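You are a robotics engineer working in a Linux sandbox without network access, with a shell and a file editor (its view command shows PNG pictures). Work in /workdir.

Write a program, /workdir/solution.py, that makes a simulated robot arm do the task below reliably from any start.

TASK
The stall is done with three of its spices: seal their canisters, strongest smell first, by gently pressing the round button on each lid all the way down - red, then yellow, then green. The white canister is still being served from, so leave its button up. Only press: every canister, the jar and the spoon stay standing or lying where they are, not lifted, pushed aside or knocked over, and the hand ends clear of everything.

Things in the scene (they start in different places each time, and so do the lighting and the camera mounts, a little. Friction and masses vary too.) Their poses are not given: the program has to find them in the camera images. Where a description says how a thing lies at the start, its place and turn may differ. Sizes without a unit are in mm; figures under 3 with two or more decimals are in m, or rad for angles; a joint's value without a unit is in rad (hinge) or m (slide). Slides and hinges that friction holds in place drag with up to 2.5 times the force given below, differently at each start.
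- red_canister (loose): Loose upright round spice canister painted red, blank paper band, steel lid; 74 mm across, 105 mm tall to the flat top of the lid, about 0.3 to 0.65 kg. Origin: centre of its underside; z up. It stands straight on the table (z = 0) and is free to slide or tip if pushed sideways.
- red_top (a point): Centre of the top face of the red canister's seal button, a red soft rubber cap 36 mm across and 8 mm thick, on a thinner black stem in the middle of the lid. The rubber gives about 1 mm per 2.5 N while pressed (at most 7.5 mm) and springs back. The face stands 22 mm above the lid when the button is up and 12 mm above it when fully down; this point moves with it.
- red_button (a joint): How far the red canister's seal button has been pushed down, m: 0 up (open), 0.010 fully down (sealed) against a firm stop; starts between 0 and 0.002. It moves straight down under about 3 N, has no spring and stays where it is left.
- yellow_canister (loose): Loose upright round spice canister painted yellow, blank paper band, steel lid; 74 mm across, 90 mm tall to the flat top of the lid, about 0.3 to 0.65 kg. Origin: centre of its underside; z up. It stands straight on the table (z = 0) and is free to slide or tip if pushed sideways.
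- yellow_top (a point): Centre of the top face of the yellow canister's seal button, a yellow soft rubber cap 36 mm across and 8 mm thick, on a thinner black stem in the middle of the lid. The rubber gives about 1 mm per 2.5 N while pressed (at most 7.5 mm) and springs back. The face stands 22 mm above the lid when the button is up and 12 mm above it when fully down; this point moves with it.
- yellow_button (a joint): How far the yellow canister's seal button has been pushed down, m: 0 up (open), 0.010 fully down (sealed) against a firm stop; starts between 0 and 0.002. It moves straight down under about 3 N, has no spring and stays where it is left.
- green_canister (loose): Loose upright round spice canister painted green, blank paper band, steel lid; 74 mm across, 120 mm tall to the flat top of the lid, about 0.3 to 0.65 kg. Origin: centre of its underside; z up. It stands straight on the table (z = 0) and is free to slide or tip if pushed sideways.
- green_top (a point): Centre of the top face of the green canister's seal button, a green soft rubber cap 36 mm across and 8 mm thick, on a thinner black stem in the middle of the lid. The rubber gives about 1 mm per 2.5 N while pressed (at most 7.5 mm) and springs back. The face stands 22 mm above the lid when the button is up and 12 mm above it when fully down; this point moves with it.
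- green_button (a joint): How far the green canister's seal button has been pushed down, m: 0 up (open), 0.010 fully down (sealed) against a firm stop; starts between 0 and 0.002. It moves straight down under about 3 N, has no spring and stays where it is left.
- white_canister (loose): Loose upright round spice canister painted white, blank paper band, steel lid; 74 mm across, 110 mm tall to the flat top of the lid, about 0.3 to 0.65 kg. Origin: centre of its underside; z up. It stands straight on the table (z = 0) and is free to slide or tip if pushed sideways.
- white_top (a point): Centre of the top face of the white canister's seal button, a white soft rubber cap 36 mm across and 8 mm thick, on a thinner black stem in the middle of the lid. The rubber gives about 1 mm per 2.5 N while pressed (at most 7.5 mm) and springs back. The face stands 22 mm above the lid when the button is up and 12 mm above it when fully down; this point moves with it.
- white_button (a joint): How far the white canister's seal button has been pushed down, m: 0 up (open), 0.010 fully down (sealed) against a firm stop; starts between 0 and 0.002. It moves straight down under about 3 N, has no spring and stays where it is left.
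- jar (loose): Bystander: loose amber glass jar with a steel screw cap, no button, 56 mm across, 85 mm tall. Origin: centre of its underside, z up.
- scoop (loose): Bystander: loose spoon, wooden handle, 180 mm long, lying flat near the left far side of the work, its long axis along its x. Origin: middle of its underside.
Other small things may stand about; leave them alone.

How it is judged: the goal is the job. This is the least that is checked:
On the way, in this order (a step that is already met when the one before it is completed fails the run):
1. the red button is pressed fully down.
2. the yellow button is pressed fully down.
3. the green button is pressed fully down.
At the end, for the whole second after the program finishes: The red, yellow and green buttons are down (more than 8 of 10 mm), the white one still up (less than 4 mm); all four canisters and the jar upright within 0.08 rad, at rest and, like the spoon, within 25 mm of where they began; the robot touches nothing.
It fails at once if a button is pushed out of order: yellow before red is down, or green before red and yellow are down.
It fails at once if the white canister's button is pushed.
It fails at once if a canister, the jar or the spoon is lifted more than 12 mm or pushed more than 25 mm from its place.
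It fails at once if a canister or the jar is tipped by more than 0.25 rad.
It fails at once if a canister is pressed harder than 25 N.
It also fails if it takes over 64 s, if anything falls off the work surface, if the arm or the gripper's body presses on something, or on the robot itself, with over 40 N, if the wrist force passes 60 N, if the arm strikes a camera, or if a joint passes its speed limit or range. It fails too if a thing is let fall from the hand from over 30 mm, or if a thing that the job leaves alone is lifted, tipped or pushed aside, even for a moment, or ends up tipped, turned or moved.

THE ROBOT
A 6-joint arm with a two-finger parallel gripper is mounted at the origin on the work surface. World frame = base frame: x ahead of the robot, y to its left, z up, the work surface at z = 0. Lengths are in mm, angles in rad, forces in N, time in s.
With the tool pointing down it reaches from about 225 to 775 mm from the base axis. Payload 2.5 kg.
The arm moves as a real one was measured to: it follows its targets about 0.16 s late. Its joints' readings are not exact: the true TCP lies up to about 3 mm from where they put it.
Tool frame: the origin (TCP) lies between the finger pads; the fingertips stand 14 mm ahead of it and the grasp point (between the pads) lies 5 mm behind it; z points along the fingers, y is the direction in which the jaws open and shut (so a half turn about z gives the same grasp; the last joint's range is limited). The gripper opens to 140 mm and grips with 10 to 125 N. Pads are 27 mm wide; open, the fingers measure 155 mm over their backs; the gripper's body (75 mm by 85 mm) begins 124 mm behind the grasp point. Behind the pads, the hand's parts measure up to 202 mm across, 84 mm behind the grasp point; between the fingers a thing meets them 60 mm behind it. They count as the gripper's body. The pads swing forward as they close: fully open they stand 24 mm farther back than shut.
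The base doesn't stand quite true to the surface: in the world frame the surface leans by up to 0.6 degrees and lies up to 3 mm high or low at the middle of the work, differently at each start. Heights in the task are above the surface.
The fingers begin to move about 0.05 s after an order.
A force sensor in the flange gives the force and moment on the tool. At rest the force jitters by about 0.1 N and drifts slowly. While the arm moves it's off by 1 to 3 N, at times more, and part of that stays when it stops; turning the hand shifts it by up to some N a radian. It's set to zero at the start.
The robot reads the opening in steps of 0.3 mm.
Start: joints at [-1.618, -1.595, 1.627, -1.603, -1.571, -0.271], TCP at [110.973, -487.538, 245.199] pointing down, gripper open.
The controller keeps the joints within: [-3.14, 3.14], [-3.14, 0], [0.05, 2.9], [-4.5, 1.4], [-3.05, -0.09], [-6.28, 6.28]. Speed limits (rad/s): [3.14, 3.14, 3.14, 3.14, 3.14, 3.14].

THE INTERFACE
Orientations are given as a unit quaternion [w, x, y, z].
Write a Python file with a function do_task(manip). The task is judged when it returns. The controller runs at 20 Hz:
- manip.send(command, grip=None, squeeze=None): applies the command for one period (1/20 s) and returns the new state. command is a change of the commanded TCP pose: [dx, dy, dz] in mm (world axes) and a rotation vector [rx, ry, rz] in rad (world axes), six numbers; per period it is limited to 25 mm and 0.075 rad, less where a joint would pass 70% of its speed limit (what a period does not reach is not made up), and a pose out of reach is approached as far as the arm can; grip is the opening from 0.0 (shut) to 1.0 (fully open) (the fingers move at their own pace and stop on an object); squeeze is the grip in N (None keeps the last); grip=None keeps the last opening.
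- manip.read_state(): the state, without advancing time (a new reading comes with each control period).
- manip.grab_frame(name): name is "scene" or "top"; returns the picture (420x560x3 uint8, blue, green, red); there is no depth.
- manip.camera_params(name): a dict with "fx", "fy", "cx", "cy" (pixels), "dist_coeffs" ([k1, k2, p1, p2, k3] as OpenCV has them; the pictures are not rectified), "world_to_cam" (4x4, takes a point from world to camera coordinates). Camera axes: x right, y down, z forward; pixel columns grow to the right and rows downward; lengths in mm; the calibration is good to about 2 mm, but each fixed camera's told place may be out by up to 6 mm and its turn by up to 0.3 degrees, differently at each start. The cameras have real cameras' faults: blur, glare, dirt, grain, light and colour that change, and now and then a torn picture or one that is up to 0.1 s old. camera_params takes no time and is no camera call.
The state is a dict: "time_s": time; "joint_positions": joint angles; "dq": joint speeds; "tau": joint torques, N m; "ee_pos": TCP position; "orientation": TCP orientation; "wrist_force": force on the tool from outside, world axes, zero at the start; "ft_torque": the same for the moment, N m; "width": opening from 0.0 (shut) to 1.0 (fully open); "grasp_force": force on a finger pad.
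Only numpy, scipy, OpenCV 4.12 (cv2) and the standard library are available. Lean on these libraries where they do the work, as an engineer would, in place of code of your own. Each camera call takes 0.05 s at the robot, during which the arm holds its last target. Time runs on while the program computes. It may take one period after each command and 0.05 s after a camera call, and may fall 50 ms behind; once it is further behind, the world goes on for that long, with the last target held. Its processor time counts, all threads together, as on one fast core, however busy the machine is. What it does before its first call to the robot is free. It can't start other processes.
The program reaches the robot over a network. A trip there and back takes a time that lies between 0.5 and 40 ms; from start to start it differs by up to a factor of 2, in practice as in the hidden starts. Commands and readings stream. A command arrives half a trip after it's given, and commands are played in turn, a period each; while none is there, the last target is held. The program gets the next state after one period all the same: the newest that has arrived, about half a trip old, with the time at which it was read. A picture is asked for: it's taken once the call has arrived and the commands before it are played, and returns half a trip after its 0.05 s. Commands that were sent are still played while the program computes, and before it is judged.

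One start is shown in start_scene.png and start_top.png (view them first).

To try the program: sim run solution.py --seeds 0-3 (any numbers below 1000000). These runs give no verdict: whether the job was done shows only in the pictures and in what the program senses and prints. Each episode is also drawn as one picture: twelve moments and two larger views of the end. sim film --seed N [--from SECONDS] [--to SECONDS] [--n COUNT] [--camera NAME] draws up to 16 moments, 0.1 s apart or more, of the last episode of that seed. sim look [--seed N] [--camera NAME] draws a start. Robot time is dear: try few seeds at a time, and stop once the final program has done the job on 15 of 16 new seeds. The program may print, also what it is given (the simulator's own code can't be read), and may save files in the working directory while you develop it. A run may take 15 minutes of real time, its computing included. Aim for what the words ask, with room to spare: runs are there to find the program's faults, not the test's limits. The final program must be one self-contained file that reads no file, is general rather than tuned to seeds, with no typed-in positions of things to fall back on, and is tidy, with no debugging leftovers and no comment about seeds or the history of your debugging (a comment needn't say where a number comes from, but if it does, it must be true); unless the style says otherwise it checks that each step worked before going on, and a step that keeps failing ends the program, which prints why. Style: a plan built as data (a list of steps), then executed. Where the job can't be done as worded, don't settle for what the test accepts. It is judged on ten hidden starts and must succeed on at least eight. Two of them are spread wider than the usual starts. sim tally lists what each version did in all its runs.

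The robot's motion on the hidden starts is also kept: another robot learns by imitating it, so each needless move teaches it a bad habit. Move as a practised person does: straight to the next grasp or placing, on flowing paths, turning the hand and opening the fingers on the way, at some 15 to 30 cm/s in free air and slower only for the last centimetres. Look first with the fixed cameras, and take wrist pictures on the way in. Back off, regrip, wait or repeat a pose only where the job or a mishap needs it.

View /workdir/start_scene.png

View /workdir/start_top.png

```bash
cd /workdir; ls -la; sim --help; sim run --help; sim look --help; sim film --help; nproc; python3 -c "import cv2,scipy;print(cv2.__version__,scipy.__version__)"
```

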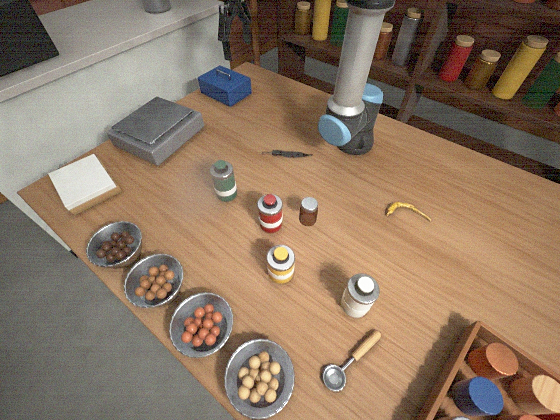

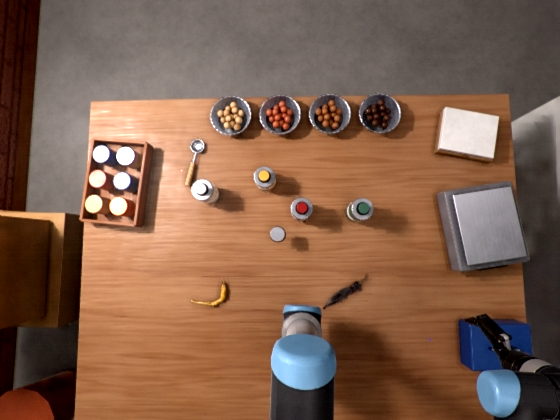

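```text
total 788
drwxr-xr-x  3 agent agent   4096 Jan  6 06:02 .
drwxr-xr-x 23 root  root    4096 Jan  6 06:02 ..
drwxr-xr-x  2 agent agent   4096 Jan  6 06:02 pics
-rw-r--r--  1 agent agent 492654 Jan  1  1970 start_scene.png
-rw-r--r--  1 agent agent 297315 Jan  1  1970 start_top.png
usage: sim [-h] {run,look,film,tally} ...

positional arguments:
  {run,look,film,tally}

options:
  -h, --help            show this help message and exit
usage: sim run [-h] [--seeds SEEDS] [--film] program

positional arguments:
  program

options:
  -h, --help     show this help message and exit
  --seeds SEEDS
  --film
usage: sim look [-h] [--seed SEED] [--camera CAMERA]

options:
  -h, --help       show this help message and exit
  --seed SEED
  --camera CAMERA
usage: sim film [-h] [--seed SEED] [--from START] [--to STOP] [--n N]
                [--camera CAMERA]

options:
  -h, --help       show this help message and exit
  --seed SEED
  --from START
  --to STOP
  --n N
  --camera CAMERA
4
4.12.0 1.16.1
```

```bash
cd /workdir; mkdir -p data; cat > grab.py <<'E'
import numpy as np, pickle, time, os
def do_task(m):
    s=m.read_state(); print(s)
    d={'cam':{n:m.camera_params(n) for n in('scene','top')},'state':s}
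    d['img']={n:[m.grab_frame(n) for _ in range(6)] for n in('scene','top')}
    print(d['cam']); print(m.read_state()['time_s'])
    k=len(os.listdir('/workdir/data'))
    pickle.dump(d,open('/workdir/data/g%03d.pkl'%k,'wb'))
E
sim run grab.py --seeds 0-1; ls data pics; sim look --seed 5; sim tally
```

```text
seed 0: ran (2.15 s)
  peaks (forces smoothed over 0.04 s; joint_speed as a share of its limit): {'wrist_N': 0.03, 'joint_speed': 0.0}
  printed:
    {'time_s': 0.0, 'joint_positions': array([-1.618296, -1.5945  ,  1.6272  , -1.6035  , -1.5708  , -0.271308]), 'dq': array([ 7.64984528e-04, -7.23967981e-04, -1.90302400e-03, -7.70746692e-04,
           -1.52840619e-03,  8.82139149e-08]), 'tau': array([-5.26396326e-02, -2.22718247e+01, -2.37156932e+01, -2.67585839e+00,
           -1.52588603e-02,  1.12414622e-02]), 'ee_pos': array([ 110.97478192, -487.53770815,  245.1988611 ]), 'orientation': array([ 2.56441928e-06,  7.81647161e-01, -6.23720864e-01, -4.12276123e-07]), 'wrist_force': array([0., 0., 0.]), 'ft_torque': array([-7.21359535e-05, -1.01497591e-03,  6.13969485e-04]), 'grasp_force': 0.0, 'width': 0.9994}
    {'scene': {'fx': 288.98333333333335, 'fy': 288.98333333333335, 'cx': 279.5, 'cy': 209.5, 'dist_coeffs': array([-0.0033,  0.0014,  0.    ,  0.    ,  0.    ]), 'world_to_cam': array([[-5.44085674e-01,  8.38949624e-01,  1.15890771e-02,
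             2.47703972e+02],
           [ 6.83179018e-01,  4.50997284e-01, -5.74341257e-01,
            -3.09176469e+02],
           [-4.87070024e-01, -3.04573436e-01, -8.18533942e-01,
             1.17848631e+03],
           [ 0.00000000e+00,  0.00000000e+00,  0.00000000e+00,
             1.00000000e+00]])}, 'top': {'fx': 342.4925, 'fy': 342.09875, 'cx': 279.115, 'cy': 208.65125, 'dist_coeffs': array([-0.05472,  0.0615 ,  0.0004 ,  0.00075, -0.02051]), 'world_to_cam': array([[ 1.10370608e-02, -9.99922698e-01, -5.72556999e-03,
             3.58215776e+01],
           [-9.92674441e-01, -1.02677415e-02, -1.20382836e-01,
             5.32103301e+02],
           [ 1.20314742e-01,  7.01229967e-03, -9.92711031e-01,
             1.20085451e+03],
           [ 0.00000000e+00,  0.00000000e+00,  0.00000000e+00,
             1.00000000e+00]])}}
    0.8417
seed 1: ran (2.07 s)
  peaks (forces smoothed over 0.04 s; joint_speed as a share of its limit): {'wrist_N': 0.03, 'joint_speed': 0.0}
  printed:
    {'time_s': 0.0, 'joint_positions': array([-1.618296, -1.5945  ,  1.6272  , -1.6035  , -1.5708  , -0.271296]), 'dq': array([-0.00023879,  0.00035126, -0.00102784, -0.00079099,  0.00257683,
            0.00153543]), 'tau': array([  0.23607268, -22.58803518, -23.68576289,  -2.65932124,
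             0.03046633,   0.02616554]), 'ee_pos': array([ 110.97478192, -487.53770815,  245.1988611 ]), 'orientation': array([ 2.56442176e-06,  7.81643418e-01, -6.23725554e-01, -4.12260737e-07]), 'wrist_force': array([0., 0., 0.]), 'ft_torque': array([0.01176415, 0.00784231, 0.00443286]), 'grasp_force': 0.0, 'width': 0.9994}
    {'scene': {'fx': 288.98333333333335, 'fy': 288.98333333333335, 'cx': 279.5, 'cy': 209.5, 'dist_coeffs': array([-0.0033,  0.0014,  0.    ,  0.    ,  0.    ]), 'world_to_cam': array([[-5.94064516e-01,  8.04384835e-01, -7.23794051e-03,
             2.92235592e+02],
           [ 6.68819485e-01,  4.88905714e-01, -5.60046158e-01,
            -3.28217421e+02],
           [-4.46953966e-01, -3.37544425e-01, -8.28429788e-01,
             1.15747965e+03],
           [ 0.00000000e+00,  0.00000000e+00,  0.00000000e+00,
             1.00000000e+00]])}, 'top': {'fx': 342.4925, 'fy': 342.09875, 'cx': 279.115, 'cy': 208.65125, 'dist_coeffs': array([-0.05472,  0.0615 ,  0.0004 ,  0.00075, -0.02051]), 'world_to_cam': array([[ 1.44660584e-02, -9.99549087e-01,  2.63126671e-02,
             2.29606190e+01],
           [-9.93112039e-01, -1.74230150e-02, -1.15865943e-01,
             5.34343388e+02],
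           [ 1.16272144e-01, -2.44553029e-02, -9.92916274e-01,
             1.18366466e+03],
           [ 0.00000000e+00,  0.00000000e+00,  0.00000000e+00,
             1.00000000e+00]])}}
    0.7667
2 run
data:
g000.pkl
g001.pkl

pics:
picture: /workdir/pics/look_1.png
version 1, grab.py: 2 runs, on seeds 0-1; peak wrist force 0 N, highest fall 0 mm, largest shift of a thing to be left alone 0 mm
The program as it stands hasn't run.
```

```bash
cd /workdir; sed -i 's/; print(s)//; /print(d/d' grab.py; sim run grab.py --seeds 2-11 | grep -c ran
cat > view.py <<'E'
import pickle,cv2,numpy as np,sys,glob
def proj(c,P):
    T=c['world_to_cam'];K=np.array([[c['fx'],0,c['cx']],[0,c['fy'],c['cy']],[0,0,1]])
    return cv2.projectPoints(np.asarray(P,float).reshape(-1,3),cv2.Rodrigues(T[:3,:3])[0],T[:3,3],K,c['dist_coeffs'])[0].reshape(-1,2)
if __name__=='__main__':
  fs=sorted(glob.glob('data/g*.pkl'))
  for n in('scene','top'):
    ims=[pickle.load(open(f,'rb'))['img'][n][0] for f in fs[:12]]
    cv2.imwrite(f'pics/all_{n}.png',np.vstack([np.hstack(ims[i:i+3]) for i in range(0,12,3)]))
  for f in fs:
    d=pickle.load(open(f,'rb'))
    print([np.linalg.inv(d['cam'][n]['world_to_cam'])[:3,3].round() for n in('scene','top')])
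E
python3 view.py
```

View /workdir/pics/all_scene.png

View /workdir/pics/all_top.png

```text
10
[array([910., 316., 777.]), array([ 393.,   61., 1237.])]
[array([920., 291., 784.]), array([ 383.,   33., 1256.])]
[array([932., 309., 778.]), array([ 387.,   29., 1266.])]
[array([902., 319., 778.]), array([ 397.,   25., 1266.])]
[array([891., 316., 777.]), array([ 378.,   23., 1236.])]
[array([937., 313., 770.]), array([ 407.,   34., 1263.])]
[array([928., 322., 785.]), array([ 387.,   42., 1237.])]
[array([922., 335., 772.]), array([ 387.,   55., 1270.])]
[array([891., 295., 761.]), array([ 362.,   30., 1245.])]
[array([896., 318., 779.]), array([ 406.,   39., 1253.])]
[array([899., 312., 786.]), array([ 389.,   45., 1267.])]
[array([936., 305., 757.]), array([ 387.,   28., 1259.])]
```

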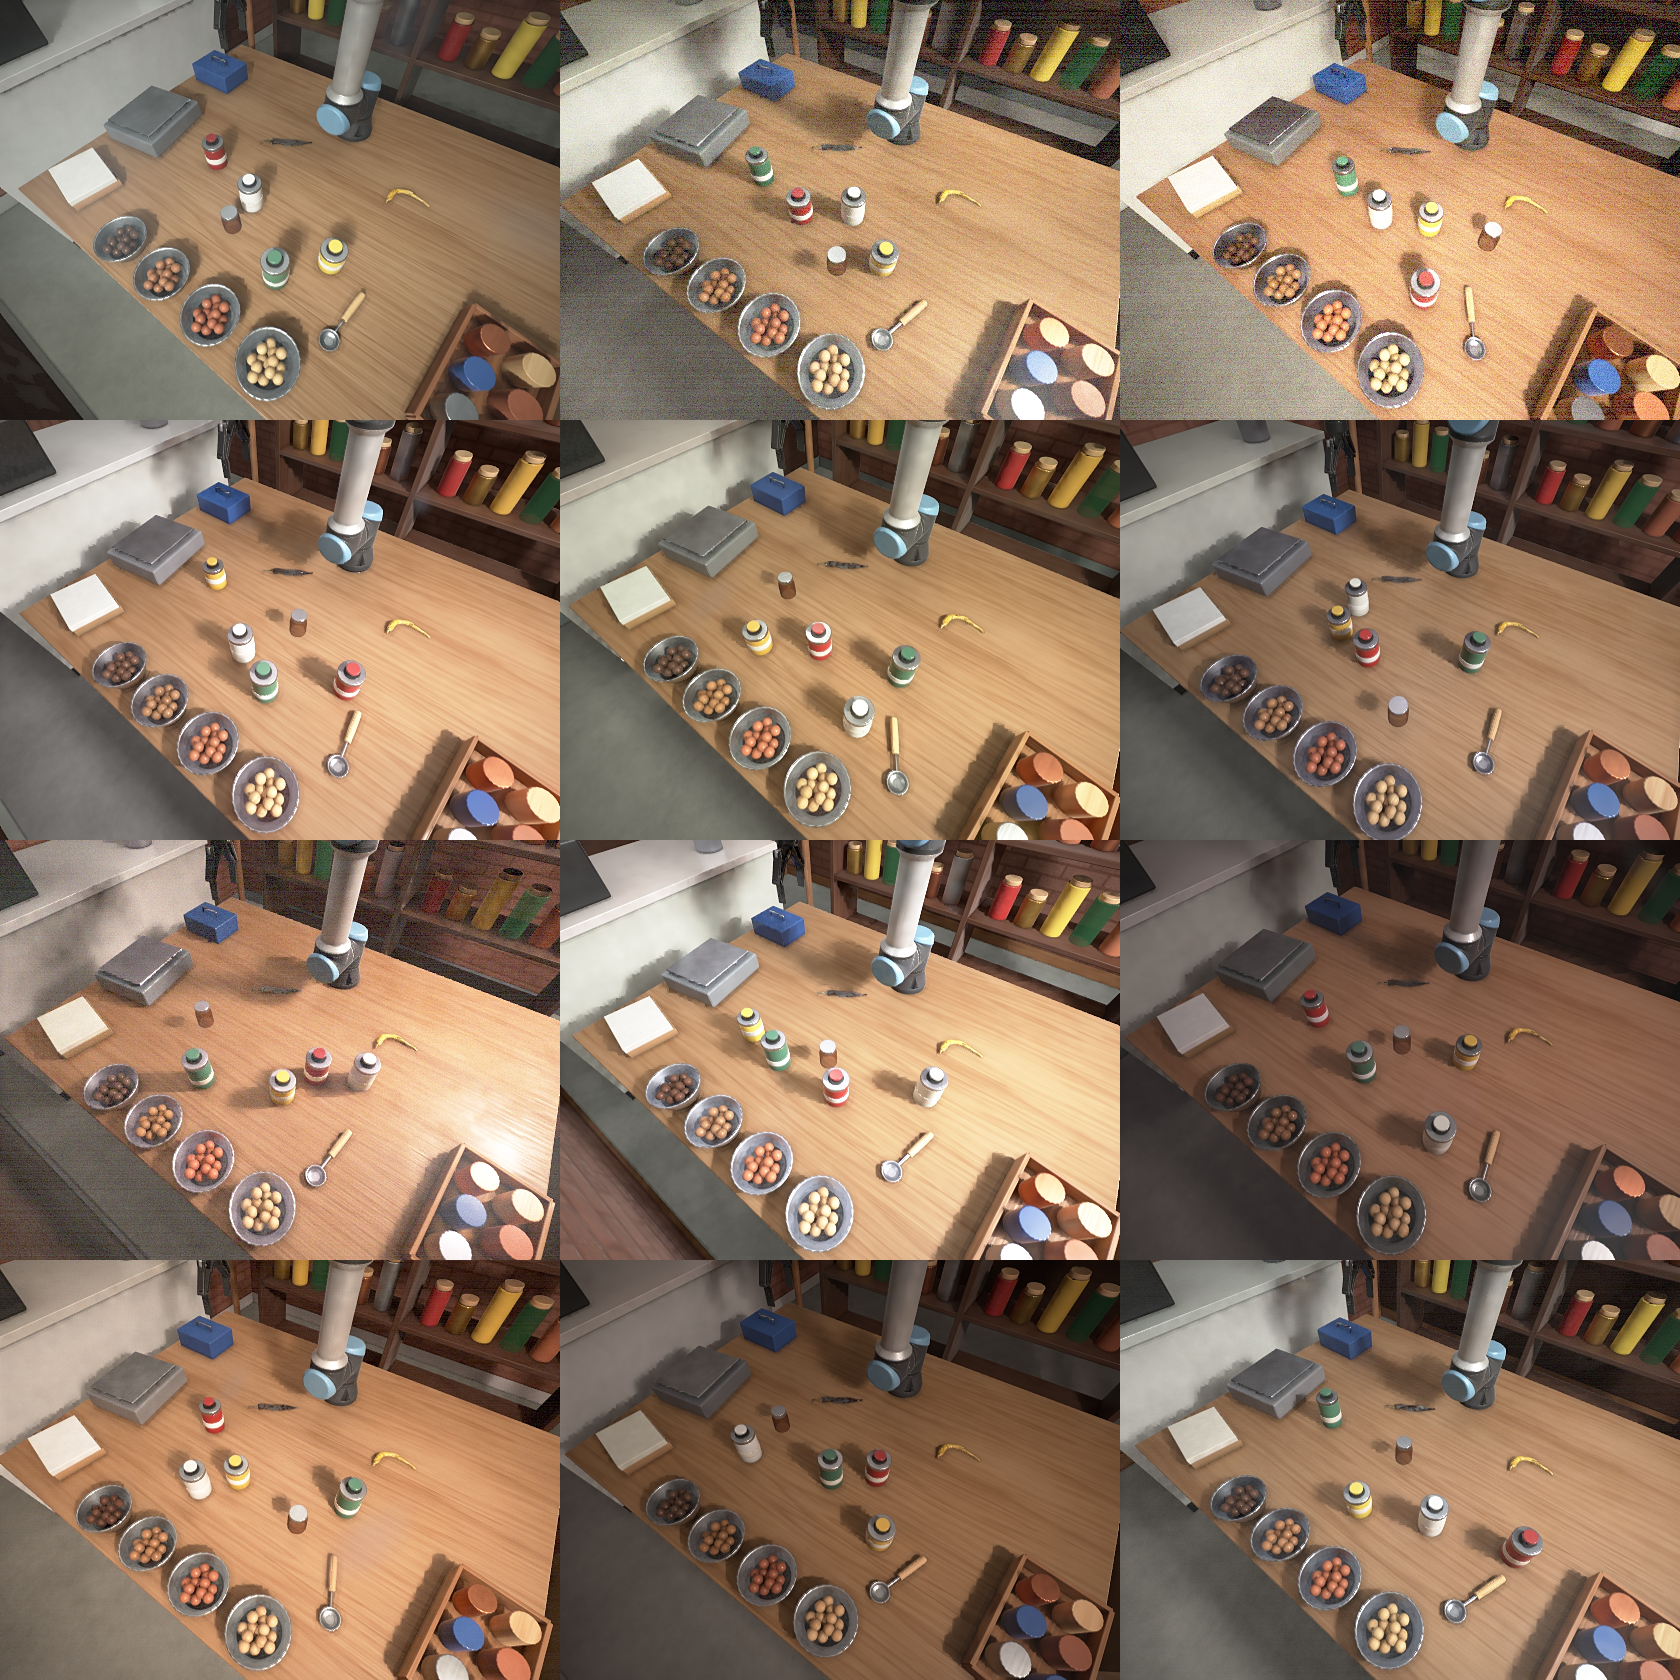

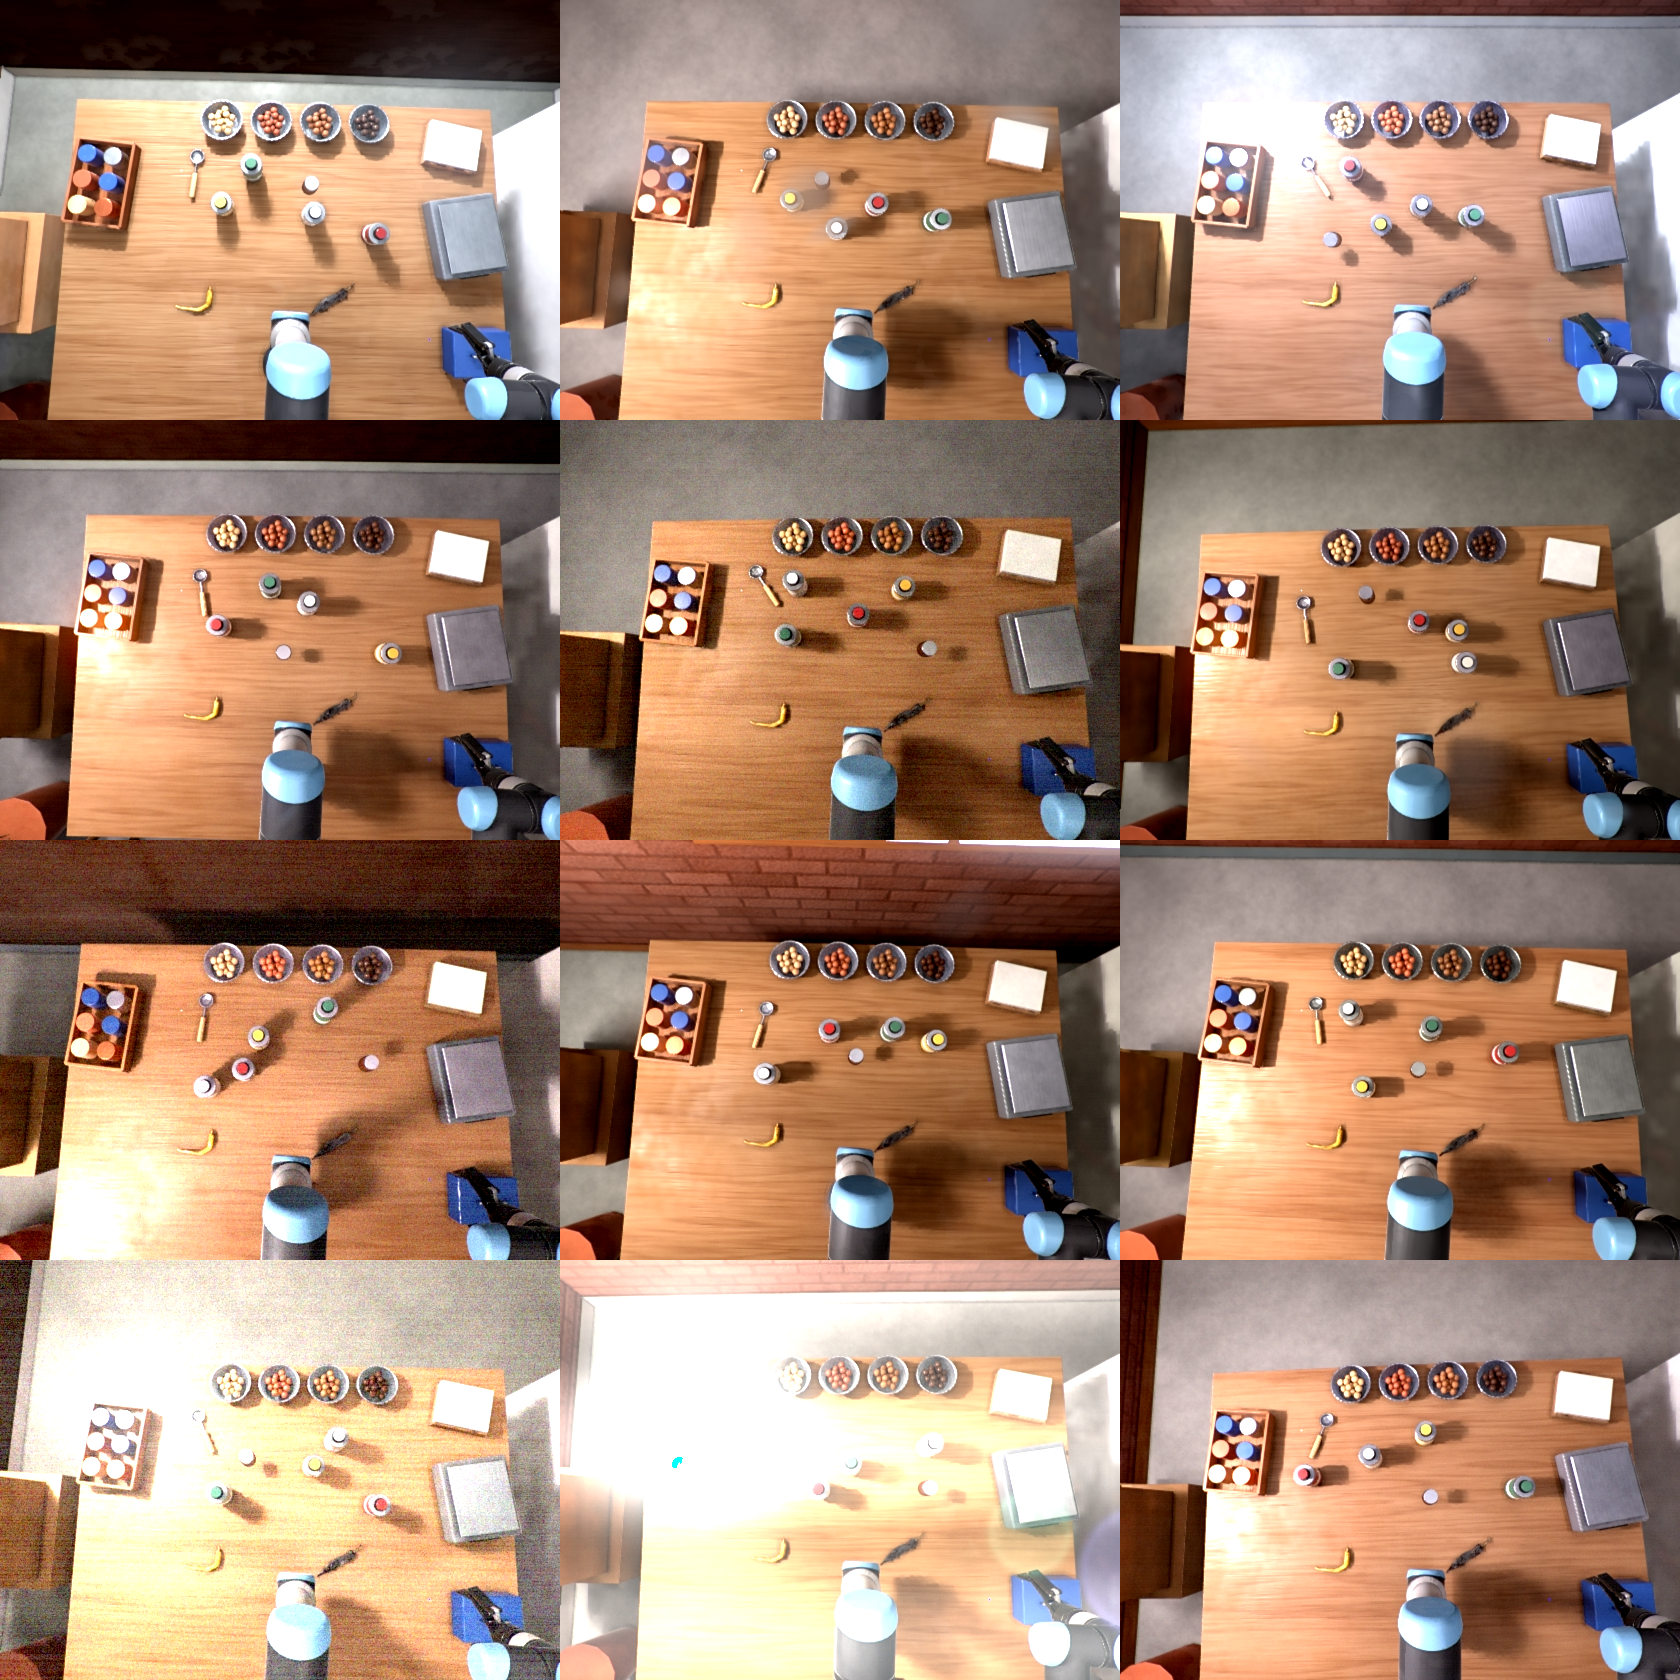

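```bash
cd /workdir; cat > v2.py <<'E'
import pickle,cv2,numpy as np,glob
fs=sorted(glob.glob('data/g*.pkl'))
rows=[]
for i in (0,2,7,10):
    d=pickle.load(open(fs[i],'rb'))
    a=np.median(d['img']['scene'],0).astype('uint8')[120:320,160:400]
    b=np.median(d['img']['top'],0).astype('uint8')[100:300,170:410]
    rows.append(cv2.resize(np.hstack([a,b]),None,fx=4,fy=4,interpolation=cv2.INTER_CUBIC))
cv2.imwrite('pics/z1.png',np.vstack(rows[:2]));cv2.imwrite('pics/z2.png',np.vstack(rows[2:]))
for f in fs:
    d=pickle.load(open(f,'rb'))
    for n in('scene','top'):
        I=np.array(d['img'][n],float); m=np.median(I,0)
        print(f[-7:],n,I.mean((1,2,3)).round(1),np.abs(I-m).mean((1,2,3)).round(1))
E
python3 v2.py
```

View /workdir/pics/z1.png

View /workdir/pics/z2.png

```text
000.pkl scene [112.6 106.8 100.9 106.8 106.4  99.6] [6.8 1.4 4.9 1.5 2.3 6.1]
000.pkl top [139.8 139.8 139.8 139.8 139.8 139.8] [0.4 0.4 0.4 0.4 0.4 0.4]
001.pkl scene [133.8 132.3 170.6 132.5 134.  133.7] [ 9.2 11.7 34.4 11.2  9.8  9.1]
001.pkl top [141.2 141.2 141.2 141.2 141.2 141.2] [0.2 0.2 0.2 0.2 0.2 0.2]
002.pkl scene [147.8 109.1  99.1 109.4 107.1 108.9] [39.4  7.4 12.3  7.4  7.6  7.3]
002.pkl top [166.6 166.6 166.6 166.6 166.6 166.6] [0.2 0.2 0.2 0.2 0.2 0.2]
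003.pkl scene [133.2 118.9 102.3 126.9 126.5 126.9] [ 7.3  7.  23.5  1.3  2.3  1.3]
003.pkl top [119.6 119.4 119.7 119.4 119.7 119.4] [1.2 1.2 1.2 1.2 1.2 1.2]
004.pkl scene [123.9 112.2 118.8 119.  118.7 119. ] [5.  6.6 1.5 1.6 1.5 1.4]
004.pkl top [109.8 112.5 110.  112.2 110.3 111.6] [4.9 5.3 5.  5.  5.1 4.9]
005.pkl scene [101.7 110.6 111.4 110.7 117.8 110.8] [8.6 2.3 5.5 1.6 8.1 2.2]
005.pkl top [109.3 111.3 112.4 110.2 113.3 109.4] [2.5 3.3 7.5 2.2 8.2 2.2]
006.pkl scene [133.8 128.2 128.  127.2 128.1 128.2] [6.6 4.1 4.2 4.3 4.1 4.1]
006.pkl top [116.4 120.1 116.1 119.3 119.8 117. ] [6.2 6.3 6.2 6.1 6.3 5.9]
007.pkl scene [147.1 173.8 147.1 147.1 147.1 147.1] [ 0.1 26.6  0.1  0.1  0.1  0.1]
007.pkl top [104.3 101.8 102.5 103.5 100.8 105. ] [6.2 7.  6.6 6.6 7.6 6.7]
008.pkl scene [76.7 81.6 75.6 76.7 76.7 87. ] [ 0.4  4.6  1.4  0.6  0.4 10. ]
008.pkl top [127.  126.5 127.1 126.4 127.1 126.4] [0.7 0.8 0.8 0.8 0.8 0.7]
009.pkl scene [127.7 127.7 142.2 127.7 127.7 127.7] [ 1.6  1.6 14.2  1.6  1.6  1.6]
009.pkl top [197.6 197.5 197.7 197.5 197.4 197.7] [5.6 5.6 5.6 5.5 5.6 5.6]
010.pkl scene [ 75.5  93.9  93.9  93.9  93.9 126.8] [18.4  0.1  0.1  0.1  0.1 32.9]
010.pkl top [220.7 208.4 205.3 221.9 205.3 221.3] [13.8 17.6 19.3 14.6 19.9 13.9]
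011.pkl scene [114.1 120.7 114.1 114.1 114.  127. ] [ 1.5  5.8  1.5  1.5  1.5 12. ]
011.pkl top [141.  141.  140.9 140.9 140.9 140.9] [1.2 1.2 1.2 1.2 1.2 1.2]
```

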